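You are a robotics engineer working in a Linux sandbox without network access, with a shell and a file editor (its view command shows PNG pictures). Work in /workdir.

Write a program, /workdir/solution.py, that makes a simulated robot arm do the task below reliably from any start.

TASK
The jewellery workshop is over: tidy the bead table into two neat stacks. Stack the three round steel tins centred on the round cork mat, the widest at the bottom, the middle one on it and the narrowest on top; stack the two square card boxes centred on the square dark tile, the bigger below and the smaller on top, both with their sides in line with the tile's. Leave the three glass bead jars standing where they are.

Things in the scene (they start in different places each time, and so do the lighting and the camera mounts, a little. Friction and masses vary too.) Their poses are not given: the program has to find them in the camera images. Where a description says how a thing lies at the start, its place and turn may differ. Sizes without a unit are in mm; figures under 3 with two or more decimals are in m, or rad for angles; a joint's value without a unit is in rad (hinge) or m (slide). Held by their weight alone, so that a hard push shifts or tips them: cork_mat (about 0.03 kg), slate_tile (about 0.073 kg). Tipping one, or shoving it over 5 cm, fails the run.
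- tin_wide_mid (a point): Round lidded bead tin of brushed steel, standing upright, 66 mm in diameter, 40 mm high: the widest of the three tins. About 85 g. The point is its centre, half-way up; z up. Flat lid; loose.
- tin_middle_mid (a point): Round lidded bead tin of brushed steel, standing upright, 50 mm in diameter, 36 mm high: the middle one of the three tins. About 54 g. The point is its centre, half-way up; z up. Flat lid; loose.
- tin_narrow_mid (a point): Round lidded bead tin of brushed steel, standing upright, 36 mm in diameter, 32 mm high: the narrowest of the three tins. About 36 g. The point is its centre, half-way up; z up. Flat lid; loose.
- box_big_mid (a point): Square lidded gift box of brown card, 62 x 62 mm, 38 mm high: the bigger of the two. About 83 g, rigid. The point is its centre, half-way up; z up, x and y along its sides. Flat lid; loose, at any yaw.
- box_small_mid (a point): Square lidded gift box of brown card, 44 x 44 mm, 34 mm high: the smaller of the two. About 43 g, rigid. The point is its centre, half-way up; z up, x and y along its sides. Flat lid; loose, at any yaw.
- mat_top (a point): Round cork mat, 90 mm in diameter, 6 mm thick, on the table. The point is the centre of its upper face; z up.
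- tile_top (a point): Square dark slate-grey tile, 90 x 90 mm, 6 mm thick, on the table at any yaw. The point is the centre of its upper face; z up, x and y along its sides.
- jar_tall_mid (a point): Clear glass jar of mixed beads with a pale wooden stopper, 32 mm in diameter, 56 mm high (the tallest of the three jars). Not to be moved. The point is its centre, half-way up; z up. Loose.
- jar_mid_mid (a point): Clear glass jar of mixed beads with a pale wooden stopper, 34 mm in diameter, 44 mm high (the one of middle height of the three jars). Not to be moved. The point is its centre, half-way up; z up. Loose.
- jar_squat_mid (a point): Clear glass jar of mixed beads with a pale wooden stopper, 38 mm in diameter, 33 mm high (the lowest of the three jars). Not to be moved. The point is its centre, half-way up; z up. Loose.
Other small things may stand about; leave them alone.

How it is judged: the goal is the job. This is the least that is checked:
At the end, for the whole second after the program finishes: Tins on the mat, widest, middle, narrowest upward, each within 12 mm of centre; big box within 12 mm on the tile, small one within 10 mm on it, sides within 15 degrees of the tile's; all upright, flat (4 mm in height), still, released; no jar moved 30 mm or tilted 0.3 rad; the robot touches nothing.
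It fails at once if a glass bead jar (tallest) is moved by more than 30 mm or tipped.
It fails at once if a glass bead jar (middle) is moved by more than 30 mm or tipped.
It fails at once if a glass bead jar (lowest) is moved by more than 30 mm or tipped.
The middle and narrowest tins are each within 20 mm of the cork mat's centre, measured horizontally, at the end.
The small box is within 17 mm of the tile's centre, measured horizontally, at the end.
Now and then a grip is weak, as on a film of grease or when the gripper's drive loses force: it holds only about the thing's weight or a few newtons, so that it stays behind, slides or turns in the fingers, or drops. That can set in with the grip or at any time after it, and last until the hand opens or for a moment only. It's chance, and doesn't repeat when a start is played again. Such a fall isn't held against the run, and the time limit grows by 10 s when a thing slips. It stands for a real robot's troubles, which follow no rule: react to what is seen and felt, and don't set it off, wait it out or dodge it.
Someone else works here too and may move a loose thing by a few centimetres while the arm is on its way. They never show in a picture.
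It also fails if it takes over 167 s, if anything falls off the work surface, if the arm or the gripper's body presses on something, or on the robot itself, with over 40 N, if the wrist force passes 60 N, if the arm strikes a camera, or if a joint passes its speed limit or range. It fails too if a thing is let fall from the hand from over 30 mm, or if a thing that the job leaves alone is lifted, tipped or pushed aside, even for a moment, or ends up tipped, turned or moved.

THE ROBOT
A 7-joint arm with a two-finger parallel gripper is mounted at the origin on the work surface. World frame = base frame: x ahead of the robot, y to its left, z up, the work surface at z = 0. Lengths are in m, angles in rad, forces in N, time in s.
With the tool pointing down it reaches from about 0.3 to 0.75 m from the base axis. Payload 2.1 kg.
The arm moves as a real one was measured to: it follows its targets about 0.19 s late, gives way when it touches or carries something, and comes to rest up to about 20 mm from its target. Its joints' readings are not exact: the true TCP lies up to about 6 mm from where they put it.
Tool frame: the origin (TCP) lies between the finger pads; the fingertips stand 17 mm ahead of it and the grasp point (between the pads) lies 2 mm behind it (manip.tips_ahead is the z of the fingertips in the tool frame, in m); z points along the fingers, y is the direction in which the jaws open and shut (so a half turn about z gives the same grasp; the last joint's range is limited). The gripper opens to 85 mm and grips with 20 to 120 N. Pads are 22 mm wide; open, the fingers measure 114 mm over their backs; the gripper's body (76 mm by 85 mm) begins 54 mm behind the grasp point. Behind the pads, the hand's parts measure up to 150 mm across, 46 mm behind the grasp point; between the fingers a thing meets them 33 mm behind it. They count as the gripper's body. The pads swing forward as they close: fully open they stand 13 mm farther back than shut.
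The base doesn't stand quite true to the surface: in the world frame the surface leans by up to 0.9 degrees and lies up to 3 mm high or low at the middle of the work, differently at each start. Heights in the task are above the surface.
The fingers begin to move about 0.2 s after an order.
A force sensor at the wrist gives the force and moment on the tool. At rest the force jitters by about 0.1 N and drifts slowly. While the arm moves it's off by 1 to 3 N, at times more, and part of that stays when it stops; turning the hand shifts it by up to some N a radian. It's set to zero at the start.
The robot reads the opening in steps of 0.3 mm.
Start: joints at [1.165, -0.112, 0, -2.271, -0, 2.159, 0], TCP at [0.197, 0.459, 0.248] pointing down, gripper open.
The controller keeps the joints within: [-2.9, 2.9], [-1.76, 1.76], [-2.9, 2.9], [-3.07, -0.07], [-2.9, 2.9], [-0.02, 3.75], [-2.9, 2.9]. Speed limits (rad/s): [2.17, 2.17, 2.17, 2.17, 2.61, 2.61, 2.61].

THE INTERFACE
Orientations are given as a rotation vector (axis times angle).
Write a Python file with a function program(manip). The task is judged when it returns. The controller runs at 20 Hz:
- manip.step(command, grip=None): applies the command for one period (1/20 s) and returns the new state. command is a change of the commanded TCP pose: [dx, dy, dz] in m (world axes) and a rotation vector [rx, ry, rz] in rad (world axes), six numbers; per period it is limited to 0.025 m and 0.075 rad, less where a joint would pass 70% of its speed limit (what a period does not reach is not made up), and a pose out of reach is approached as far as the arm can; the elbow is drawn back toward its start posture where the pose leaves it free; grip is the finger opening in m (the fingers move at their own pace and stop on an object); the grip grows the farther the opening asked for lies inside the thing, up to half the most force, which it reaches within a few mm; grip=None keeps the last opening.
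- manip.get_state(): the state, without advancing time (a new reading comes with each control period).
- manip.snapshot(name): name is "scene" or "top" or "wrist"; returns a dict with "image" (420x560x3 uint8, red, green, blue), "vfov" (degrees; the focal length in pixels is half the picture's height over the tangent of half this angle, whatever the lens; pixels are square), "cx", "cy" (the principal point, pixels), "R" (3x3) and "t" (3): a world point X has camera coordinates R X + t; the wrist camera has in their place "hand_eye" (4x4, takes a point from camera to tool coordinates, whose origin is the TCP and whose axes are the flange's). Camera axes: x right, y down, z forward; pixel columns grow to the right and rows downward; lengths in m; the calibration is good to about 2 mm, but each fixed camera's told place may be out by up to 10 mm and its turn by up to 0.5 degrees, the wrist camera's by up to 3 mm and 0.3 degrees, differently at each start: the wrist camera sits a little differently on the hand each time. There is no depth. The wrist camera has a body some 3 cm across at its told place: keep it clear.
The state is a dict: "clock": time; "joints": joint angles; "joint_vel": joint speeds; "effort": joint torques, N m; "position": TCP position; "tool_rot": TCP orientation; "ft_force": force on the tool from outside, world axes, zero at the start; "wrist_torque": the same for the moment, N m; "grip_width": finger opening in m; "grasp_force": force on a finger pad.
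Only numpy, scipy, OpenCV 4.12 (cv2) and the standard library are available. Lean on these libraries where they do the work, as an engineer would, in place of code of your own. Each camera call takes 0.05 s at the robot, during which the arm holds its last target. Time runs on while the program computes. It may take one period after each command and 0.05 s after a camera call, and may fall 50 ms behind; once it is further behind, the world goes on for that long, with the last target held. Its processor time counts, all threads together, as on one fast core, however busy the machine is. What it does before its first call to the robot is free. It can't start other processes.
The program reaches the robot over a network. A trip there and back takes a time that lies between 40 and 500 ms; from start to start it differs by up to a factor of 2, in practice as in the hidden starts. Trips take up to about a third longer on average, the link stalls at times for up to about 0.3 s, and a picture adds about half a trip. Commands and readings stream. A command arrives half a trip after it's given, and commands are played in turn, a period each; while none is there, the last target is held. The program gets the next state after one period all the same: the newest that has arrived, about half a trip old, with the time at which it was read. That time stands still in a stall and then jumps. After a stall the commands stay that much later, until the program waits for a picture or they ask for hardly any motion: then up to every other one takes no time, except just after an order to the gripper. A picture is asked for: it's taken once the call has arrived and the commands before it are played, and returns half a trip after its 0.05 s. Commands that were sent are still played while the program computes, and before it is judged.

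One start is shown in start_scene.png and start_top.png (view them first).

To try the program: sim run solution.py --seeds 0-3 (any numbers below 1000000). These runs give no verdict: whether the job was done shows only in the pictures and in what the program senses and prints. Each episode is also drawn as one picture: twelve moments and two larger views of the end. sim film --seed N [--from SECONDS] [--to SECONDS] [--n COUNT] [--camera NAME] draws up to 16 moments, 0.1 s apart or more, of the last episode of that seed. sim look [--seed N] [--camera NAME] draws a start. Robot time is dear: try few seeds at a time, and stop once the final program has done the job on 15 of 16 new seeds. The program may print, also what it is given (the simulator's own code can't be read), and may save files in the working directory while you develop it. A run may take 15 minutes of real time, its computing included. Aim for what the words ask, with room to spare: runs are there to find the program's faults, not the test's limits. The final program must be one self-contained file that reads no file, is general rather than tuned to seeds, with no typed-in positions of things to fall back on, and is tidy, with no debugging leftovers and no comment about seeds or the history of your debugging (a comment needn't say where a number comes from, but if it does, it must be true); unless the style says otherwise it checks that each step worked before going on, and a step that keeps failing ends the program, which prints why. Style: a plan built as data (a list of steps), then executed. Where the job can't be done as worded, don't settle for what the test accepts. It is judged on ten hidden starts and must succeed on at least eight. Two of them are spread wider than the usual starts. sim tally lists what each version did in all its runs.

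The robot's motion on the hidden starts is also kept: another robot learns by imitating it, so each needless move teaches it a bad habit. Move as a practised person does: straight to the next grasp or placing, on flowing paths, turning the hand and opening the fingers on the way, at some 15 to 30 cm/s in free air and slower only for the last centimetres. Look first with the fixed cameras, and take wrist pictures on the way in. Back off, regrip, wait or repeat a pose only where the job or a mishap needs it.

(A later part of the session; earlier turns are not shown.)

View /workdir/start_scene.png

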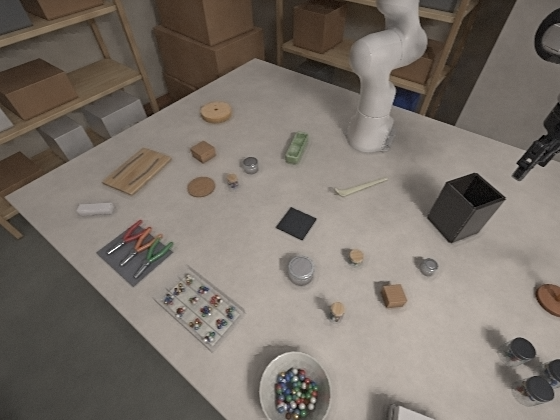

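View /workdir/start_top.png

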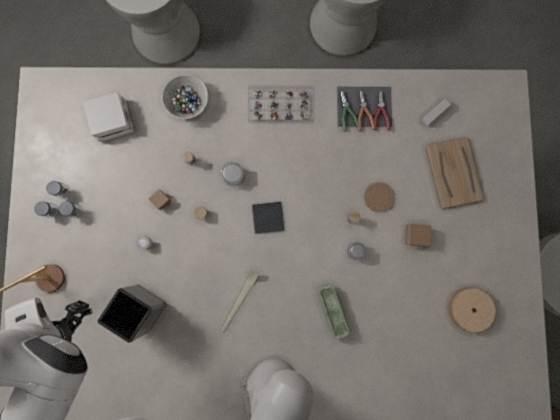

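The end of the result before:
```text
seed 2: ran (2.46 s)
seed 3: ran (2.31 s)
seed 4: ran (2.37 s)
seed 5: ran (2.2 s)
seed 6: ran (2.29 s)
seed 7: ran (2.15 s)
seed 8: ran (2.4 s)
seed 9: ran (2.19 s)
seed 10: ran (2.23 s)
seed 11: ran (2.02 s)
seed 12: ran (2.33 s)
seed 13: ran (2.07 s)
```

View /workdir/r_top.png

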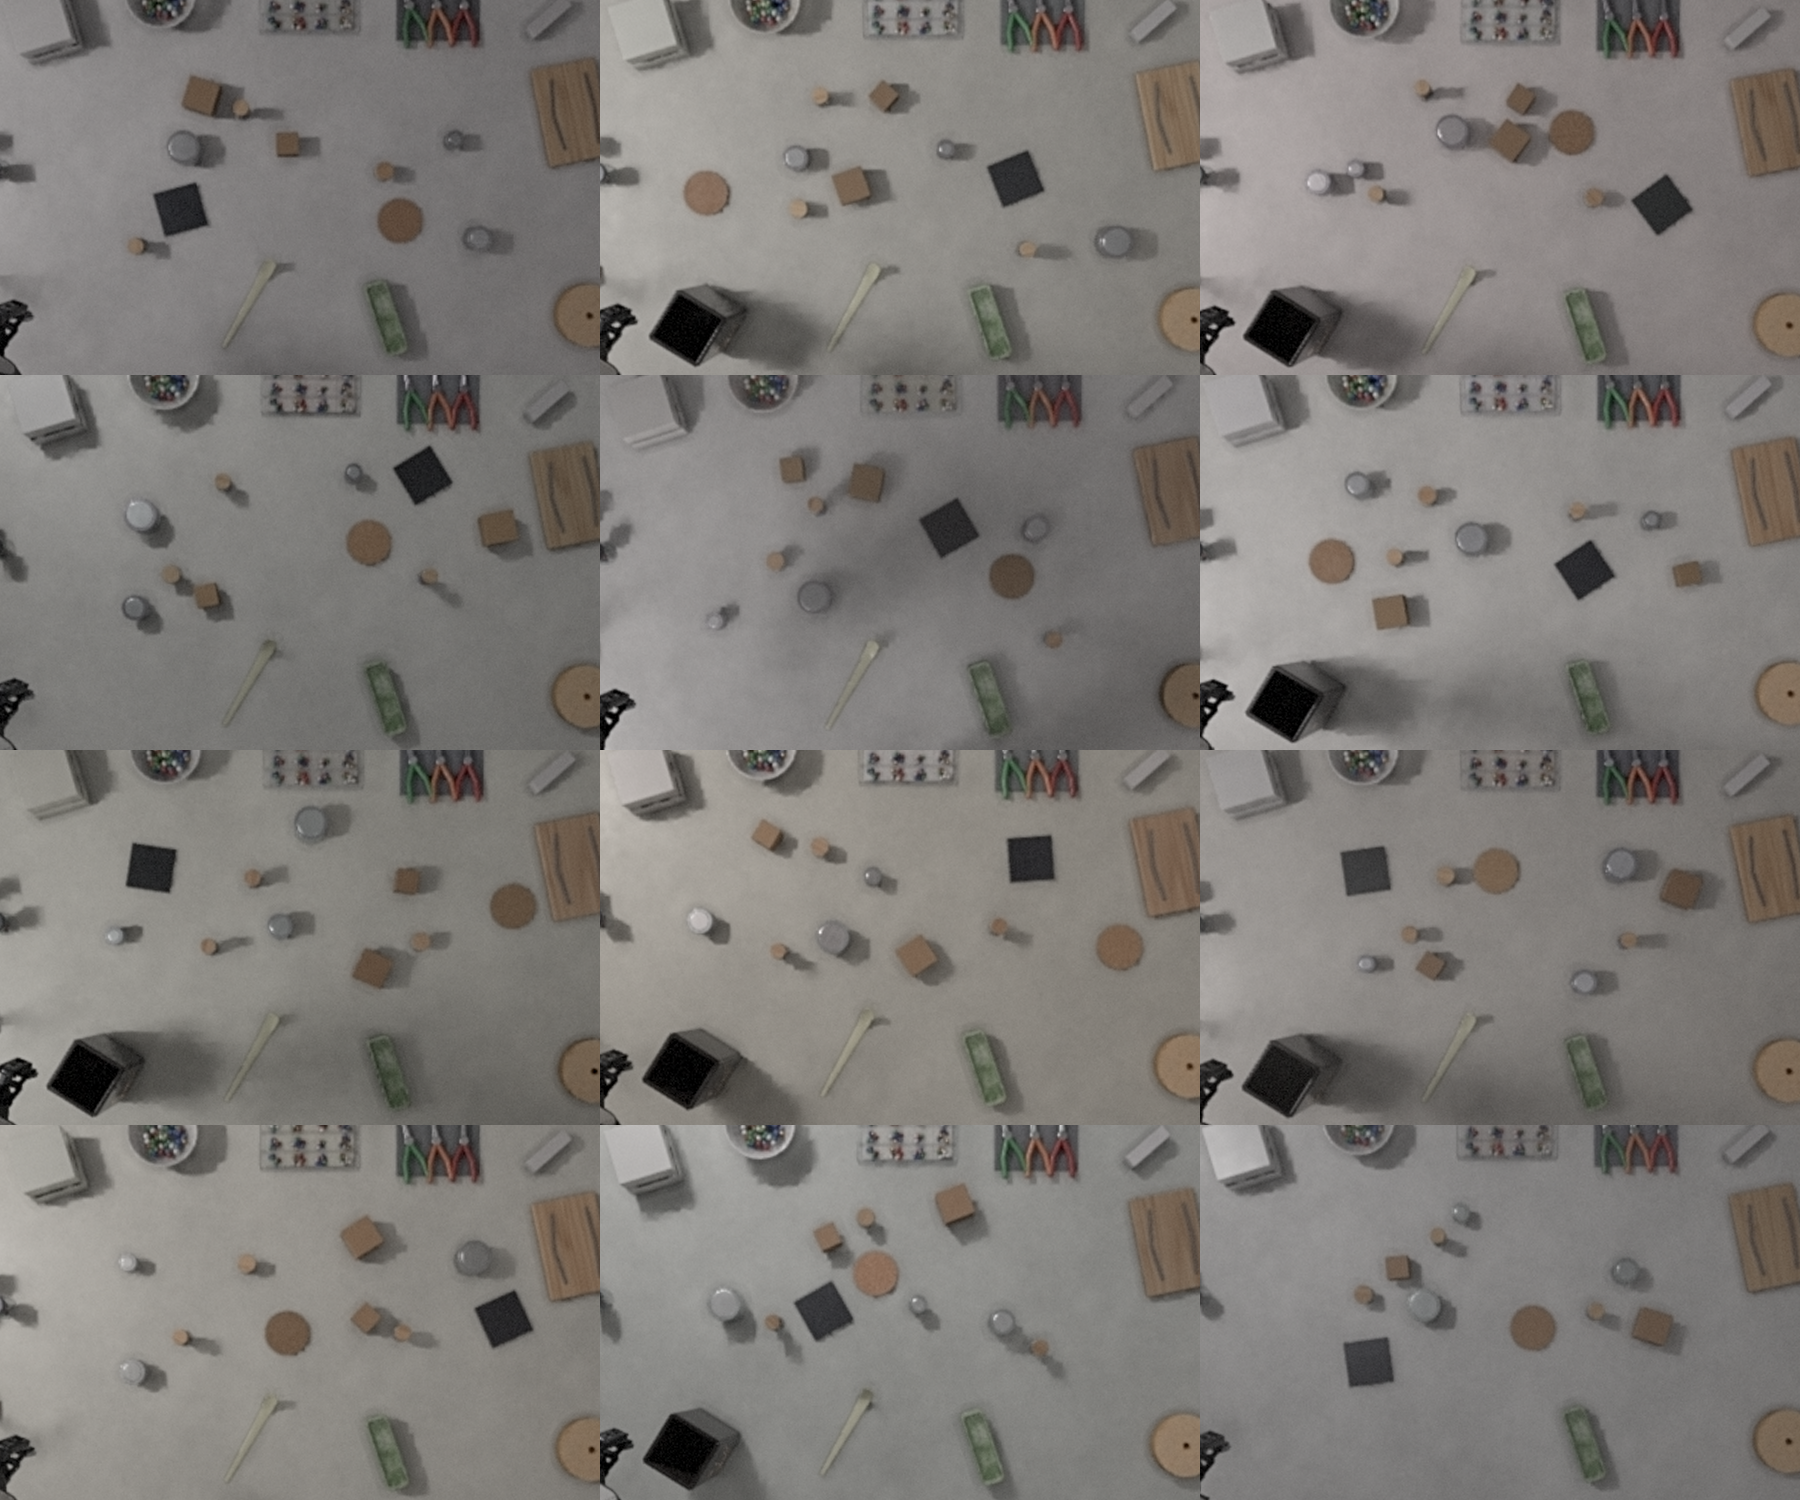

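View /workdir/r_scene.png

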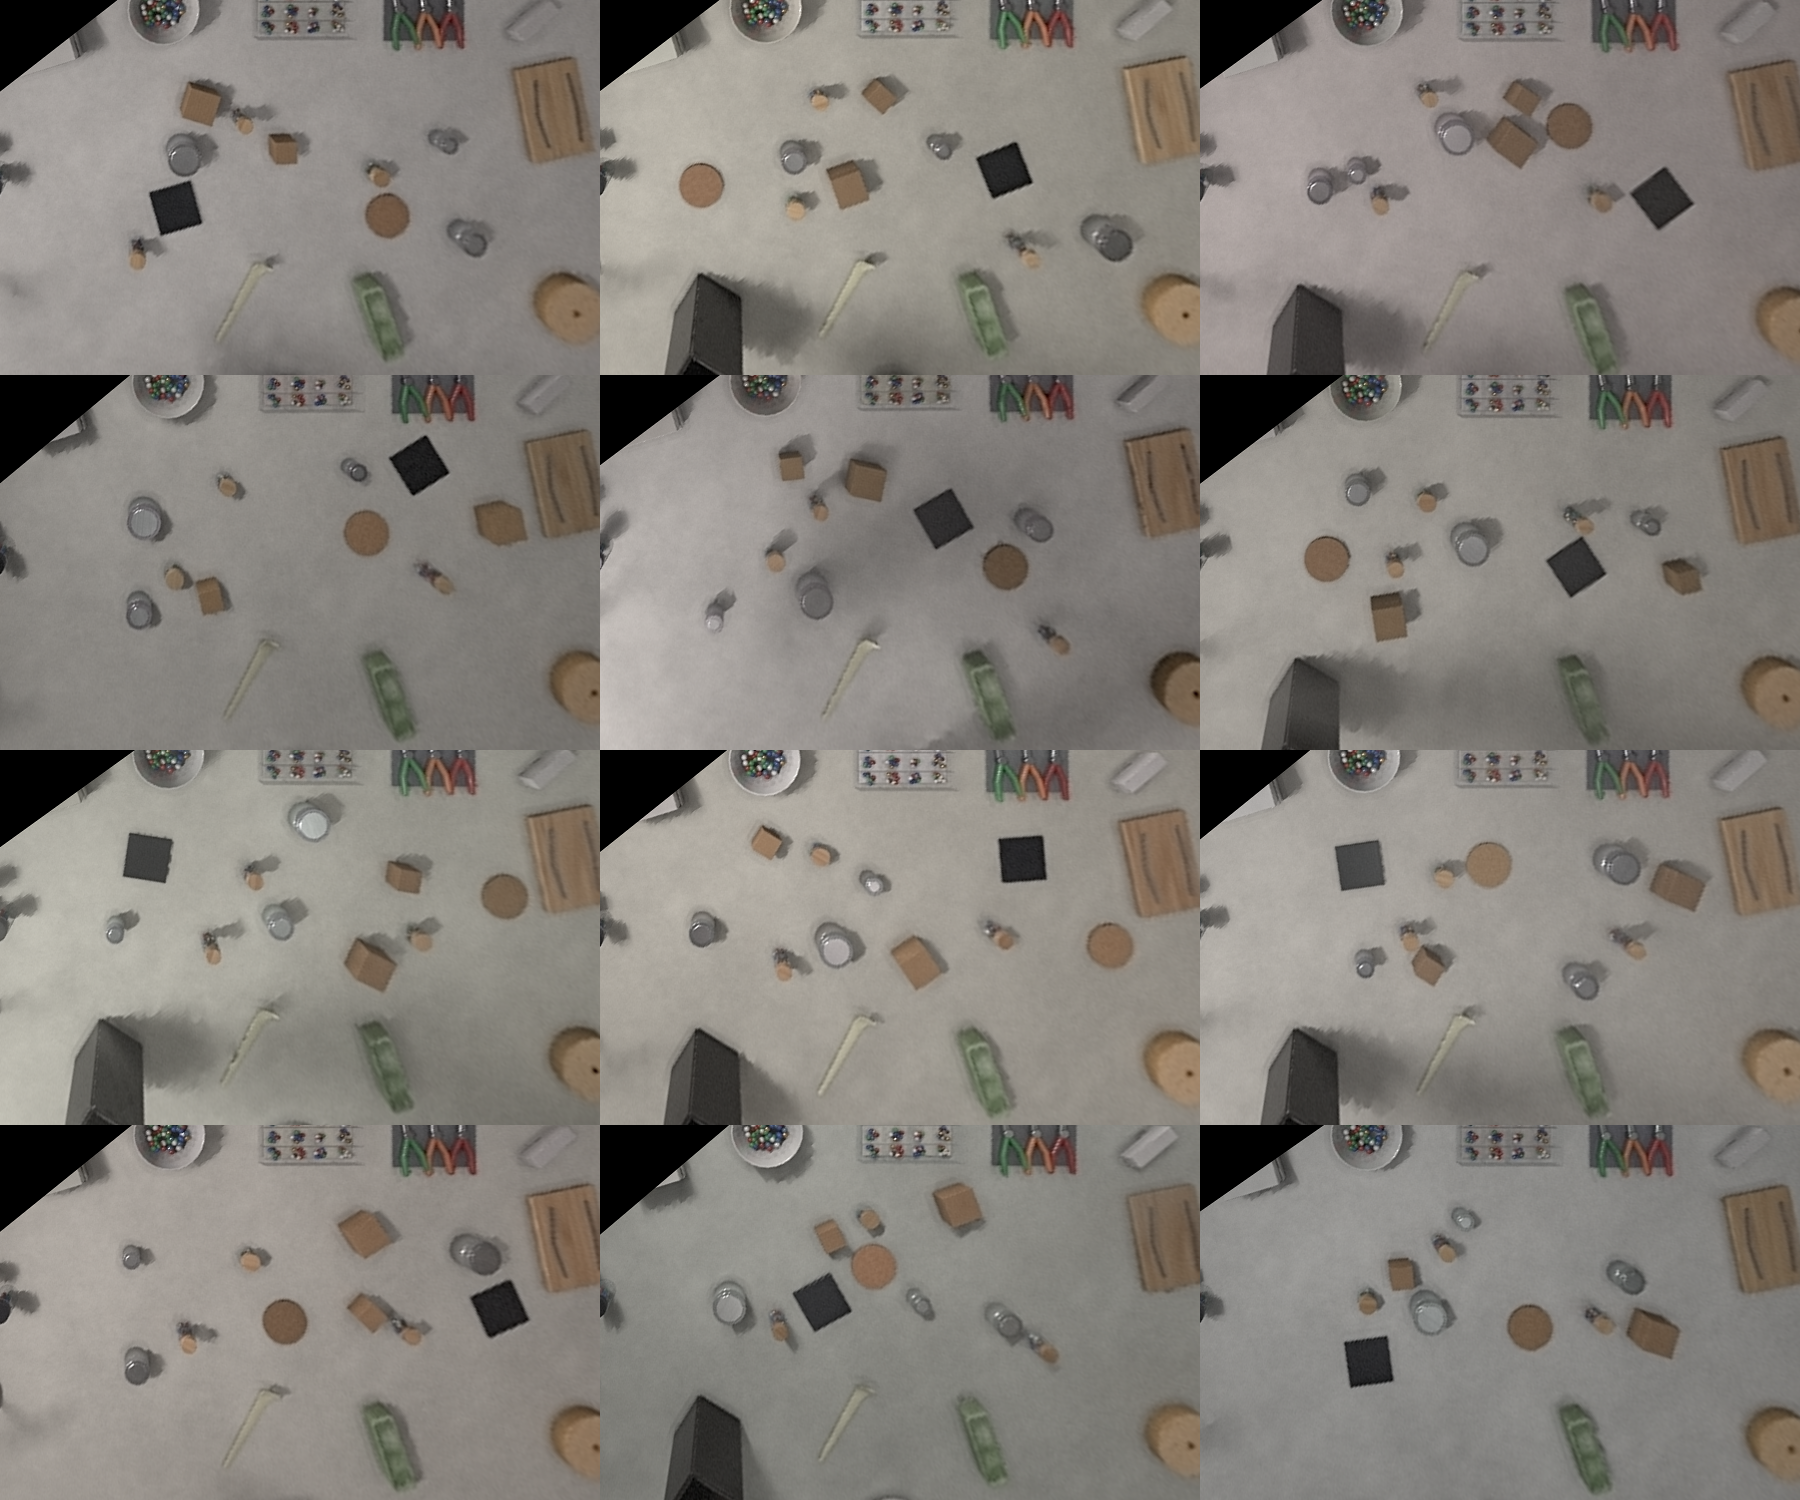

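```bash
cd /workdir; cat > exp1.py <<'E'
import pickle, numpy as np
from scipy.spatial.transform import Rotation as Ro
def down(y): return Ro.from_euler('z',y)*Ro.from_euler('x',np.pi)
def program(m):
    s=m.get_state(); C={'p':s['position'].copy(),'R':Ro.from_rotvec(s['tool_rot'])}; log=[]; pics=[]
    def step(p,R,g=None):
        s=m.step(np.r_[p-C['p'],(R*C['R'].inv()).as_rotvec()],g); C['p']=p;C['R']=R
        log.append((p,R.as_rotvec(),g,s)); return s
    def go(p,y,T,g=None):
        p0,R0=C['p'],C['R']; w=(down(y)*R0.inv()).as_rotvec(); n=int(T*20)
        for i in range(1,n+1):
            u=i/n;u=u**3*(10-15*u+6*u*u); step(p0+(np.array(p)-p0)*u,Ro.from_rotvec(w*u)*R0,g)
    def wait(T,g=None):
        for i in range(int(T*20)): step(C['p'],C['R'],g)
    def pic():
        a=m.get_state(); im=m.snapshot('wrist'); b=m.get_state(); pics.append((im,a,b,len(log)))
    step(C['p'],C['R'])
    go([0.45,0.33,0.2],0.5,1.5)
    for p,y in [((0.50,0.33,0.12),0.5),((0.585,0.095,0.12),0.0),((0.44,-0.325,0.12),-1.2),((0.585,-0.1,0.12),0.5),((0.585,0.095,0.11),1.57)]:
        go(p,y,2.2); pic(); wait(0.8); pic()
    go((0.45,0.0,0.1),0,2.0,0.05); wait(0.6); wait(1,0.0)
    go((0.45,0,0.05),0,1); wait(.5); f0=m.get_state()['ft_force'][2]
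    for i in range(60):
        s=step(C['p']-[0,0,0.0015],C['R'])
        if s['ft_force'][2]-f0>4: break
    wait(.8); go((0.45,0,0.08),0,1,0.085); wait(.6)
    for d in ([.003,0,0],[.003,0,0],[-.006,0,0],[0,.003,0],[0,.003,0],[0,-.006,0]):
        go(C['p']+d,0,.2); wait(.7)
    pickle.dump((log,pics),open('/workdir/data/exp1.pkl','wb'))
E
sim run exp1.py --seeds 4; cat > a1.py <<'E'
import pickle,numpy as np,cv2
from scipy.spatial.transform import Rotation as Ro
np.set_printoptions(precision=1,suppress=True,linewidth=200,floatmode='fixed')
log,pics=pickle.load(open('data/exp1.pkl','rb'))
for i,(p,r,g,s) in enumerate(log):
    if i%4==0: print(i,'%.2f'%s['clock'],p*1e3,(s['position']-p)*1e3,np.degrees((Ro.from_rotvec(s['tool_rot'])*Ro.from_rotvec(r).inv()).as_rotvec()),s['ft_force'],g,'%.1f %.1f'%(s['grip_width']*1e3,s['grasp_force']))
for im,a,b,n in pics: print(n,a['clock'],b['clock'],log[n][3]['clock'],log[n+1][3]['clock'],a['position']*1e3,b['position']*1e3)
ims=[p[0]['image'][...,::-1] for p in pics[1::2]+[pics[4]]]
cv2.imwrite('v0.png',np.vstack([np.hstack(ims[:3]),np.hstack(ims[3:])]))
E
python3 a1.py
```

View /workdir/v0.png

```text
seed 4: ran (35.49 s)
  peaks (forces smoothed over 0.04 s; joint_speed as a share of its limit): {'wrist_N': 14.72, 'joint_speed': 0.48}
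seed 4 drawn, picture: /workdir/pics/film_15_4.png
1 run
0 0.00 [197.3 459.1 246.7] [0.0 0.0 0.0] [-0.0 -0.0  0.0] [0.0 0.0 0.0] None 85.3 0.0
4 0.17 [202.1 456.6 245.8] [-4.9  2.5  0.9] [-0.0  0.0  0.7] [-0.0  0.0 -0.0] None 85.3 0.0
8 0.38 [228.1 443.4 241.0] [-30.8  15.7   5.7] [-0.0  0.0  4.6] [-0.5  0.2 -0.2] None 85.3 0.0
12 0.57 [277.5 418.1 231.8] [-73.9  37.5  14.0] [-0.1  0.2 11.2] [-1.8  1.0  0.2] None 85.3 0.0
16 0.78 [339.4 386.5 220.4] [-105.1   52.8   20.7] [-0.2  0.5 16.3] [-1.7  1.7  0.9] None 85.3 0.0
20 0.98 [397.0 357.1 209.8] [-105.3   51.7   21.0] [ 0.1  0.6 16.7] [-0.4 -0.3  0.1] None 85.3 0.0
24 1.18 [435.4 337.5 202.7] [-86.0  35.1  14.8] [ 0.1  0.4 13.8] [-0.5  1.4 -0.3] None 85.3 0.0
28 1.38 [449.3 330.3 200.1] [-47.5  11.4   7.6] [-0.2  0.1  8.0] [ 2.3  0.0 -1.3] None 85.3 0.0
32 1.58 [450.0 330.0 199.9] [-15.2  -4.3   0.8] [-0.4  0.0  3.1] [ 1.0 -0.9 -0.5] None 85.3 0.0
36 1.77 [451.0 330.0 198.4] [-6.1 -6.9 -0.7] [-0.6  0.0  1.6] [ 0.5 -0.1 -0.2] None 85.3 0.0
40 1.97 [454.1 330.0 193.5] [-8.6 -5.4  4.1] [-0.6 -0.0  1.4] [-0.0  0.4  0.0] None 85.3 0.0
44 2.17 [459.4 330.0 185.0] [-13.7  -5.2  11.7] [-0.5  0.0  1.3] [-0.3  0.3  0.5] None 85.3 0.0
48 2.38 [466.7 330.0 173.3] [-17.6  -5.9  18.2] [-0.6 -0.0  1.1] [ 0.1  0.0 -0.1] None 85.3 0.0
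52 2.57 [475.0 330.0 160.0] [-21.0  -6.2  23.0] [-0.7 -0.1  0.7] [-0.4  0.3 -0.3] None 85.3 0.0
56 2.77 [483.3 330.0 146.7] [-21.9  -6.2  23.8] [-0.8 -0.2  0.2] [-0.6  0.2  0.5] None 85.3 0.0
60 2.97 [490.6 330.0 135.0] [-21.5  -6.2  22.5] [-0.9 -0.2 -0.3] [-0.3  2.0  0.1] None 85.3 0.0
64 3.17 [495.9 330.0 126.5] [-18.4  -6.1  17.2] [-1.1 -0.3 -0.7] [0.2 0.3 0.6] None 85.3 0.0
68 3.38 [499.0 330.0 121.6] [-14.4  -6.0  10.8] [-1.1 -0.2 -0.8] [0.7 0.8 0.2] None 85.3 0.0
72 3.58 [500.0 330.0 120.1] [-10.1  -5.8   4.3] [-1.2 -0.2 -0.9] [0.5 0.4 0.3] None 85.3 0.0
76 3.97 [500.0 330.0 120.0] [-6.5 -4.7 -0.8] [-1.1 -0.1 -0.9] [-0.1  0.2 -0.2] None 85.3 0.0
80 4.26 [500.0 330.0 120.0] [-6.2 -4.3 -0.5] [-1.0 -0.1 -0.9] [-0.1  0.3 -0.1] None 85.3 0.0
84 4.46 [500.0 330.0 120.0] [-6.4 -4.1 -0.6] [-1.0 -0.1 -0.9] [-0.0  0.2 -0.2] None 85.3 0.0
88 4.67 [500.0 330.0 120.0] [-6.5 -3.8 -0.6] [-0.9 -0.0 -0.9] [-0.0  0.2 -0.1] None 85.3 0.0
92 5.28 [500.1 329.8 120.0] [-6.9 -3.0 -0.8] [-0.6  0.1 -0.9] [-0.0  0.3 -0.0] None 85.3 0.0
96 5.47 [501.7 325.2 120.0] [-8.6  1.6 -0.8] [-0.6  0.2 -0.4] [ 0.1  0.2 -0.2] None 85.3 0.0
100 5.67 [506.9 311.0 120.0] [-13.3  15.2  -0.8] [-0.6  0.2  1.2] [-0.0  0.3  0.3] None 85.3 0.0
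104 5.87 [516.0 285.8 120.0] [-18.7  34.7  -0.8] [-0.6  0.2  3.7] [-0.5  0.3 -0.2] None 85.3 0.0
108 6.08 [528.3 251.7 120.0] [-21.4  53.2  -0.8] [-0.6  0.2  6.0] [-0.3  1.2  0.1] None 85.3 0.0
112 6.28 [542.5 212.5 120.0] [-21.5  64.8  -2.2] [-0.8  0.3  7.9] [-1.0  0.5 -0.5] None 85.3 0.0
116 6.47 [556.7 173.3 120.0] [-21.2  69.2  -4.6] [-1.0  0.4  8.9] [-0.8 -0.7 -1.2] None 85.3 0.0
120 6.67 [569.0 139.2 120.0] [-18.6  63.4  -5.7] [-1.0  0.5  8.5] [-0.0 -0.3  0.0] None 85.3 0.0
124 6.87 [578.1 114.0 120.0] [-14.6  48.8  -5.3] [-1.0  0.5  7.1] [-0.0  0.6 -0.4] None 85.3 0.0
128 7.07 [583.3  99.8 120.0] [-10.9  29.8  -4.8] [-0.9  0.5  5.1] [-0.5 -0.9  0.2] None 85.3 0.0
132 7.27 [584.9  95.2 120.0] [-7.9 11.8 -4.7] [-0.7  0.5  3.2] [0.1 0.4 0.5] None 85.3 0.0
136 7.75 [585.0  95.0 120.0] [-4.7 -2.9 -4.2] [-0.7  0.4  1.3] [ 0.1  0.3 -0.2] None 85.3 0.0
140 7.96 [585.0  95.0 120.0] [-4.8 -2.1 -4.2] [-0.7  0.4  1.3] [-0.1  0.7 -0.1] None 85.3 0.0
144 8.16 [585.0  95.0 120.0] [-4.9 -1.3 -4.4] [-0.5  0.5  1.2] [ 0.2  0.2 -0.1] None 85.3 0.0
148 8.34 [585.0  95.0 120.0] [-4.9 -1.0 -4.5] [-0.4  0.5  1.1] [-0.1  0.5 -0.1] None 85.3 0.0
152 8.83 [584.9  94.6 120.0] [-4.8  0.5 -4.8] [0.0 0.6 1.0] [-0.1  0.3  0.0] None 85.3 0.0
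156 9.03 [582.0  86.4 120.0] [-1.9  8.8 -4.8] [0.1 0.6 2.3] [0.1 0.2 0.1] None 85.3 0.0
160 9.23 [573.3  61.0 120.0] [ 7.0 33.2 -4.9] [0.2 0.6 6.1] [0.3 0.4 0.0] None 85.3 0.0
164 9.44 [557.7  16.1 120.0] [23.7 66.6 -5.4] [ 0.2  0.6 11.2] [0.9 1.8 0.5] None 85.3 0.0
168 9.64 [536.7 -45.0 120.0] [39.3 96.6 -8.2] [ 0.2  0.7 16.2] [1.2 1.9 1.0] None 85.3 0.0
172 9.84 [ 512.5 -115.0  120.0] [ 48.4 112.3  -8.7] [-0.1  0.9 19.6] [0.6 0.4 0.6] None 85.3 0.0
176 10.04 [ 488.3 -185.0  120.0] [ 49.6 113.3  -7.4] [-0.2  1.0 20.7] [-2.4 -0.5 -1.6] None 85.3 0.0
180 10.23 [ 467.3 -246.1  120.0] [ 44.1 103.9  -5.9] [-0.3  1.1 19.8] [0.8 3.3 0.1] None 85.3 0.0
184 10.44 [ 451.7 -291.0  120.0] [30.9 77.6 -4.5] [-0.5  1.2 15.8] [ 0.2  0.6 -0.7] None 85.3 0.0
188 10.62 [ 443.0 -316.4  120.0] [16.7 56.1 -3.5] [-0.3  1.0 11.7] [-0.9 -1.0 -0.5] None 85.3 0.0
192 10.84 [ 440.1 -324.6  120.0] [ 1.1 26.1 -0.4] [-0.3  0.4  5.9] [-0.0 -0.7 -0.5] None 85.3 0.0
196 11.32 [ 440.0 -325.0  120.0] [-6.1  2.0 -0.5] [-0.5  0.1  1.3] [ 0.0  0.5 -0.4] None 85.3 0.0
200 11.51 [ 440.0 -325.0  120.0] [-5.1  3.1 -0.7] [-0.5  0.1  1.3] [ 0.5  0.7 -0.1] None 85.3 0.0
204 11.73 [ 440.0 -325.0  120.0] [-4.4  3.7 -1.1] [-0.3 -0.0  1.2] [ 0.4  0.6 -0.0] None 85.3 0.0
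208 11.91 [ 440.0 -325.0  120.0] [-4.0  4.0 -1.4] [-0.1 -0.1  1.1] [0.1 0.3 0.1] None 85.3 0.0
212 12.41 [ 440.1 -324.8  120.0] [-2.9  4.7 -2.1] [ 0.3 -0.4  0.7] [0.3 0.4 0.2] None 85.3 0.0
216 12.61 [ 443.0 -320.4  120.0] [-5.7  0.3 -2.2] [ 0.4 -0.4 -1.2] [ 0.2  0.6 -0.0] None 85.3 0.0
220 12.81 [ 451.7 -306.8  120.0] [-13.7 -12.3  -2.4] [ 0.4 -0.4 -6.7] [ 0.2 -0.0  0.2] None 85.3 0.0
224 13.02 [ 467.3 -282.7  120.0] [-24.3 -29.2  -3.0] [  0.2  -0.1 -15.3] [-0.0  0.5  0.6] None 85.3 0.0
228 13.21 [ 488.3 -250.0  120.0] [-34.1 -44.9  -3.7] [  0.2   0.0 -23.1] [ 0.9  0.7 -0.9] None 85.3 0.0
232 13.42 [ 512.5 -212.5  120.0] [-40.3 -54.3  -3.8] [  0.3  -0.0 -27.6] [0.1 1.1 0.3] None 85.3 0.0
236 13.61 [ 536.7 -175.0  120.0] [-45.2 -60.7  -2.1] [  0.4  -0.3 -30.4] [-0.4  1.2 -1.6] None 85.3 0.0
240 13.81 [ 557.7 -142.3  120.0] [-43.1 -56.6  -0.0] [  0.5  -0.7 -28.6] [-0.0 -0.6 -0.4] None 85.3 0.0
244 14.00 [ 573.3 -118.2  120.0] [-35.5 -44.7  -0.0] [  0.5  -1.2 -23.9] [-0.6  1.4  0.5] None 85.3 0.0
248 14.22 [ 582.0 -104.6  120.0] [-23.2 -24.8  -0.9] [  0.5  -1.2 -15.5] [ 0.2  0.3 -0.1] None 85.3 0.0
252 14.42 [ 584.9 -100.2  120.0] [-12.5  -8.9  -1.4] [ 0.5 -1.2 -8.2] [0.8 0.1 0.7] None 85.3 0.0
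256 14.90 [ 585.0 -100.0  120.0] [-2.6  3.1 -2.3] [ 0.6 -1.1 -1.6] [-0.0  0.0 -0.2] None 85.3 0.0
260 15.10 [ 585.0 -100.0  120.0] [-2.5  3.1 -2.2] [ 0.6 -1.1 -1.5] [-0.2  0.1  0.1] None 85.3 0.0
264 15.30 [ 585.0 -100.0  120.0] [-2.4  3.3 -2.3] [ 0.6 -1.1 -1.4] [-0.0  0.2 -0.1] None 85.3 0.0
268 15.49 [ 585.0 -100.0  120.0] [-2.4  3.2 -2.3] [ 0.5 -1.1 -1.4] [-0.2  0.2  0.0] None 85.3 0.0
272 15.97 [585.0 -99.8 120.0] [-2.5  2.1 -2.5] [ 0.1 -1.1 -1.3] [-0.2  0.1  0.1] None 85.3 0.0
276 16.18 [585.0 -96.0 119.8] [-2.5 -1.8 -2.3] [ 0.1 -1.1 -2.5] [-0.3  0.2  0.1] None 85.3 0.0
280 16.39 [585.0 -84.2 119.2] [ -2.5 -13.6  -1.8] [ 0.1 -1.0 -6.0] [-0.2 -0.0  0.1] None 85.3 0.0
284 16.59 [585.0 -63.3 118.1] [ -1.9 -30.8  -0.7] [  0.1  -1.0 -11.2] [ 0.2 -1.7 -0.5] None 85.3 0.0
288 16.78 [585.0 -35.0 116.7] [ -0.3 -48.8   0.7] [  0.2  -1.0 -16.6] [-0.2 -0.6  0.3] None 85.3 0.0
292 16.98 [585.0  -2.5 115.0] [  2.0 -61.1   1.9] [  0.4  -0.9 -20.6] [ 0.0 -0.9  0.7] None 85.3 0.0
296 17.19 [585.0  30.0 113.3] [  3.7 -62.0   2.4] [  0.9  -0.7 -21.9] [0.3 0.5 0.9] None 85.3 0.0
300 17.39 [585.0  58.3 111.9] [  3.2 -56.6   2.3] [  0.9  -0.5 -20.8] [ 0.2 -0.7  0.9] None 85.3 0.0
304 17.59 [585.0  79.2 110.8] [  1.6 -44.6   1.8] [  0.9  -0.3 -17.3] [ 0.1  0.4 -0.1] None 85.3 0.0
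308 17.79 [585.0  91.0 110.2] [ -1.4 -28.6   0.6] [  0.9  -0.2 -12.2] [0.6 0.5 0.8] None 85.3 0.0
312 17.98 [585.0  94.8 110.0] [ -4.2 -13.4  -0.7] [ 0.8 -0.1 -7.1] [ 0.2  0.1 -0.3] None 85.3 0.0
316 18.51 [585.0  95.0 110.0] [-6.1  2.6 -1.6] [ 0.8 -0.1 -1.5] [ 0.2 -0.2  0.1] None 85.3 0.0
320 18.72 [585.0  95.0 110.0] [-5.9  1.8 -1.6] [ 0.7 -0.1 -1.4] [-0.1 -0.1 -0.0] None 85.3 0.0
324 18.90 [585.0  95.0 110.0] [-5.6  0.9 -1.8] [ 0.5 -0.1 -1.3] [-0.2 -0.4  0.1] None 85.3 0.0
328 19.11 [585.0  95.0 110.0] [-5.4  0.3 -2.1] [ 0.3 -0.1 -1.2] [-0.0 -0.1 -0.2] None 85.3 0.0
332 19.61 [584.8  94.9 110.0] [-4.8 -1.0 -2.5] [-0.3 -0.2 -0.8] [ 0.0 -0.0  0.1] 0.05 85.3 0.0
336 19.81 [581.4  92.5 109.7] [-1.3  1.4 -2.3] [-0.3 -0.2  1.5] [-0.1  0.2  0.1] 0.05 85.3 0.0
340 20.01 [571.0  85.2 109.0] [ 9.0  8.1 -1.8] [-0.2 -0.1  8.0] [ 0.3 -0.0  0.0] 0.05 64.9 0.0
344 20.21 [553.3  72.7 107.6] [26.5 17.0 -1.4] [ 0.2  0.0 17.5] [0.7 0.4 0.8] 0.05 50.1 0.0
348 20.39 [530.1  56.3 105.9] [42.5 25.3 -4.9] [ 0.3  0.8 25.8] [ 1.5 -0.1  0.0] 0.05 50.1 0.0
352 20.60 [504.9  38.7 104.1] [50.5 29.0 -7.1] [ 0.3  1.1 29.6] [ 0.7 -0.6  0.3] 0.05 50.1 0.0
356 20.80 [481.7  22.3 102.4] [50.7 27.7 -6.4] [ 0.1  1.2 29.4] [-0.5 -0.7  0.9] 0.05 50.1 0.0
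360 20.99 [464.0   9.8 101.0] [44.5 22.6 -5.7] [-0.1  1.2 26.0] [ 0.2 -0.1 -0.1] 0.05 50.1 0.0
364 21.20 [453.6   2.5 100.3] [30.9 13.5 -5.9] [-0.3  1.2 17.9] [-0.2  0.5 -0.0] 0.05 50.1 0.0
368 21.41 [450.2   0.1 100.0] [15.8  5.7 -6.0] [-0.3  1.1  9.2] [ 0.1 -0.0 -0.2] 0.05 50.1 0.0
372 21.60 [450.0   0.0 100.0] [ 6.2  2.1 -5.8] [-0.3  1.0  3.7] [-0.8 -0.4  0.4] None 50.1 0.0
376 21.80 [450.0   0.0 100.0] [ 2.8  1.8 -5.3] [-0.3  1.0  1.8] [-0.4  0.4  0.3] None 50.1 0.0
380 22.01 [450.0   0.0 100.0] [ 2.5  1.5 -5.2] [-0.3  0.9  1.4] [0.1 0.6 0.2] None 50.1 0.0
384 22.20 [450.0   0.0 100.0] [ 2.5  0.8 -5.2] [-0.3  0.9  1.3] [0.2 0.4 0.0] 0.0 50.1 0.0
388 22.39 [450.0   0.0 100.0] [ 2.6  0.1 -5.2] [-0.3  0.9  1.3] [0.3 0.5 0.1] 0.0 50.1 0.0
392 22.61 [450.0   0.0 100.0] [ 2.6 -0.4 -5.2] [-0.3  0.9  1.2] [ 0.2  0.4 -0.2] 0.0 30.4 0.0
396 22.80 [450.0   0.0 100.0] [ 2.6 -0.6 -5.2] [-0.3  0.9  1.2] [-0.1  0.4  0.1] 0.0 1.6 0.0
400 23.01 [450.0   0.0 100.0] [ 2.6 -0.5 -5.2] [-0.2  0.9  1.2] [-0.0  0.4  0.0] 0.0 0.0 0.0
404 23.21 [450.0   0.0  99.6] [ 2.5 -0.4 -4.8] [-0.2  0.9  1.2] [-0.1  0.4  0.1] None 0.0 0.0
408 23.41 [450.0   0.0  91.8] [ 2.6 -0.4  2.9] [-0.2  0.9  1.2] [-0.1  0.3  0.0] None 0.0 0.0
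412 23.61 [450.0   0.0  75.0] [ 2.3 -0.4 19.2] [-0.2  0.8  1.2] [-0.1  0.3 -0.0] None 0.0 0.0
416 23.81 [450.0   0.0  58.2] [ 0.2 -0.4 31.4] [-0.2  0.4  1.2] [ 0.0 -0.4  0.9] None 0.0 0.0
420 24.00 [450.0   0.0  50.4] [-1.7 -0.7 25.2] [-0.3  0.2  1.2] [-0.1  0.3  0.2] None 0.0 0.0
424 24.21 [450.0   0.0  50.0] [-2.9 -1.0  7.8] [-0.4  0.4  1.2] [ 0.1  0.5 -0.6] None 0.0 0.0
428 24.40 [450.0   0.0  50.0] [-4.0 -1.1  0.0] [-0.5  0.6  1.2] [-0.1  0.3 -0.4] None 0.0 0.0
432 24.60 [450.0   0.0  50.0] [-3.8 -1.0 -0.3] [-0.5  0.6  1.2] [-0.1  0.4  0.1] None 0.0 0.0
436 24.81 [450.0   0.0  44.0] [-3.7 -1.0  5.7] [-0.4  0.5  1.2] [-0.1  0.3  0.2] None 0.0 0.0
440 24.99 [450.0   0.0  38.0] [-3.4 -0.9 11.6] [-0.4  0.5  1.2] [-0.0  0.0  0.3] None 0.0 0.0
444 25.21 [450.0   0.0  32.0] [-3.2 -1.0 13.4] [-0.4  0.4  1.2] [0.2 0.9 0.4] None 0.0 0.0
448 25.41 [450.0   0.0  26.0] [-3.9 -1.1 12.8] [-0.5  0.4  1.2] [-0.2  0.7 -0.1] None 0.0 0.0
452 25.60 [450.0   0.0  20.0] [-4.5 -1.2 12.7] [-0.5  0.4  1.2] [-0.1  0.5  0.0] None 0.0 0.0
456 25.81 [450.0   0.0  14.0] [-5.1 -1.2 12.6] [-0.5  0.4  1.2] [-0.2  0.2  0.1] None 0.0 0.0
460 26.00 [450.0   0.0   8.0] [-5.2 -1.2 14.5] [-0.5  0.3  1.2] [-0.2  0.4  1.1] None 0.0 0.0
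464 26.20 [450.0   0.0   6.5] [-4.9 -1.2 15.8] [-0.5  0.2  1.2] [-5.4  0.3 11.1] None 0.0 5.5
468 26.41 [450.0   0.0   6.5] [-4.9 -1.2 15.7] [-0.5  0.2  1.2] [-5.8  0.3 12.8] None 0.0 6.4
472 26.60 [450.0   0.0   6.5] [-4.9 -1.2 15.7] [-0.5  0.2  1.2] [-5.8  0.3 13.1] None 0.0 6.5
476 26.81 [450.0   0.0   6.5] [-4.9 -1.3 15.7] [-0.5  0.2  1.2] [-5.9  0.3 13.2] None 0.0 6.6
480 27.01 [450.0   0.0   8.5] [-4.9 -1.2 13.8] [-0.5  0.2  1.2] [-5.9  0.3 13.3] 0.085 0.0 6.7
484 27.19 [450.0   0.0  23.8] [-4.9 -1.3 -1.6] [-0.4  0.2  1.2] [-6.0  0.4 13.6] 0.085 0.0 6.7
488 27.40 [450.0   0.0  50.1] [ -3.5  -3.7 -27.8] [-0.5 -0.1  0.9] [-0.3 -0.1 -0.3] 0.085 25.8 0.0
492 27.61 [450.0   0.0  72.4] [ -1.4  -2.1 -47.8] [-0.4 -0.3  1.0] [-1.0 -0.2 -0.6] 0.085 56.8 0.0
496 27.80 [450.0   0.0  79.9] [  2.3  -1.2 -37.6] [-0.3 -0.4  1.1] [-0.2  0.7  0.2] 0.085 83.3 0.0
500 28.00 [450.0   0.0  80.0] [  5.0  -0.7 -13.6] [-0.2 -0.8  1.1] [-0.7  0.2  0.6] None 84.9 0.0
504 28.21 [450.0   0.0  80.0] [ 5.9 -0.5 -4.3] [-0.2 -1.0  1.1] [-0.2  0.3  0.3] None 84.9 0.0
508 28.40 [450.0   0.0  80.0] [ 5.5 -0.5 -4.5] [-0.2 -0.9  1.1] [-0.0  0.1  0.0] None 84.9 0.0
512 28.60 [452.7   0.0  80.0] [ 2.7 -0.5 -4.5] [-0.2 -0.9  1.1] [-0.0  0.1  0.1] None 84.9 0.0
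516 28.81 [453.0   0.0  80.0] [ 2.4 -0.5 -4.5] [-0.2 -0.9  1.1] [0.0 0.1 0.0] None 84.9 0.0
520 29.00 [453.0   0.0  80.0] [ 2.4 -0.5 -4.5] [-0.2 -0.9  1.1] [-0.0  0.1 -0.1] None 84.9 0.0
524 29.20 [453.0   0.0  80.0] [ 2.4 -0.5 -4.5] [-0.2 -0.9  1.1] [-0.0  0.1 -0.1] None 84.9 0.0
528 29.40 [453.3   0.0  80.0] [ 2.1 -0.4 -4.5] [-0.2 -0.9  1.1] [-0.0  0.1 -0.1] None 84.9 0.0
532 29.59 [456.0   0.0  80.0] [-0.6 -0.4 -4.5] [-0.2 -0.9  1.1] [-0.0  0.0 -0.1] None 84.9 0.0
536 29.80 [456.0   0.0  80.0] [-0.6 -0.3 -4.5] [-0.2 -0.9  1.1] [-0.0  0.1 -0.2] None 84.9 0.0
540 30.00 [456.0   0.0  80.0] [-0.6 -0.3 -4.5] [-0.2 -0.9  1.1] [-0.0  0.0 -0.1] None 84.9 0.0
544 30.19 [456.0   0.0  80.0] [-0.6 -0.2 -4.5] [-0.2 -0.9  1.1] [-0.1  0.0 -0.0] None 84.9 0.0
548 30.40 [450.6   0.0  80.0] [ 4.8 -0.2 -4.5] [-0.2 -0.9  1.1] [-0.1  0.1 -0.2] None 84.9 0.0
552 30.60 [450.0   0.0  80.0] [ 5.4 -0.1 -4.5] [-0.2 -0.9  1.1] [ 0.0  0.2 -0.2] None 84.9 0.0
556 30.79 [450.0   0.0  80.0] [ 5.4 -0.1 -4.5] [-0.2 -0.9  1.1] [-0.1  0.1 -0.1] None 84.9 0.0
560 31.00 [450.0   0.0  80.0] [ 5.4 -0.1 -4.5] [-0.2 -0.9  1.1] [-0.2  0.2 -0.2] None 84.9 0.0
564 31.21 [450.0   0.3  80.0] [ 5.4 -0.4 -4.5] [-0.2 -0.9  1.1] [-0.0  0.2 -0.3] None 84.9 0.0
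568 31.40 [450.0   3.0  80.0] [ 5.4 -3.1 -4.5] [-0.1 -0.9  1.1] [-0.1  0.2 -0.3] None 84.9 0.0
572 31.61 [450.0   3.0  80.0] [ 5.4 -1.9 -4.5] [-0.1 -0.9  1.1] [-0.2  0.2 -0.2] None 84.9 0.0
576 31.78 [450.0   3.0  80.0] [ 5.4 -0.5 -4.5] [-0.1 -0.9  1.2] [-0.1  0.3 -0.2] None 84.9 0.0
580 32.00 [450.0   3.0  80.0] [ 5.4 -0.4 -4.5] [-0.1 -0.9  1.2] [-0.1  0.1 -0.1] None 84.9 0.0
584 32.21 [450.0   5.7  80.0] [ 5.4 -3.1 -4.5] [-0.1 -0.9  1.2] [-0.0  0.2 -0.0] None 84.9 0.0
588 32.39 [450.0   6.0  80.0] [ 5.4 -3.3 -4.5] [-0.1 -0.9  1.2] [-0.0 -0.1 -0.2] None 84.9 0.0
592 32.59 [450.0   6.0  80.0] [ 5.4 -1.5 -4.5] [-0.1 -0.9  1.1] [-0.4  0.3 -0.0] None 84.9 0.0
596 32.80 [450.0   6.0  80.0] [ 5.4 -1.0 -4.5] [-0.1 -0.9  1.1] [-0.0  0.3 -0.0] None 84.9 0.0
600 33.00 [450.0   5.4  80.0] [ 5.4 -0.3 -4.5] [-0.1 -0.9  1.1] [-0.2  0.1  0.0] None 84.9 0.0
604 33.20 [450.0   0.0  80.0] [ 5.4  5.0 -4.5] [-0.1 -0.9  1.1] [-0.0  0.2 -0.0] None 84.9 0.0
608 33.40 [450.0   0.0  80.0] [ 5.4  4.2 -4.5] [-0.1 -0.9  1.0] [-0.0  0.3 -0.4] None 84.9 0.0
612 33.60 [450.0   0.0  80.0] [ 5.4  2.0 -4.5] [-0.1 -0.9  0.7] [-0.4  0.2 -0.1] None 84.9 0.0
616 33.80 [450.0   0.0  80.0] [ 5.4  1.8 -4.5] [-0.1 -0.9  0.7] [-0.1  0.3 -0.1] None 84.9 0.0
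75 3.675 3.9583 3.9667 3.9667 [491.5 324.4 121.8] [493.5 325.3 119.2]
91 4.7667 5.1667 5.225 5.275 [493.4 326.3 119.3] [493.2 326.8 119.2]
135 7.375 7.6583 7.7 7.75 [578.5  99.3 115.3] [580.3  92.0 115.8]
151 8.4417 8.7333 8.7833 8.8333 [580.1  94.2 115.4] [580.1  95.0 115.2]
195 10.9333 11.225 11.2833 11.325 [ 437.1 -309.6  120.7] [ 433.1 -323.5  120.0]
211 12.025 12.3167 12.3667 12.4083 [ 436.3 -320.8  118.4] [ 437.1 -320.1  117.9]
255 14.5083 14.7917 14.8417 14.9 [ 576.5 -103.4  118.4] [582.1 -97.0 117.7]
271 15.6 15.8833 15.9167 15.975 [582.6 -97.0 117.6] [582.5 -97.7 117.5]
315 18.0917 18.4083 18.4667 18.5083 [579.5  88.6 108.8] [578.8  97.6 108.5]
331 19.2083 19.5 19.5417 19.6083 [579.7  95.0 107.8] [580.0  94.0 107.5]
```

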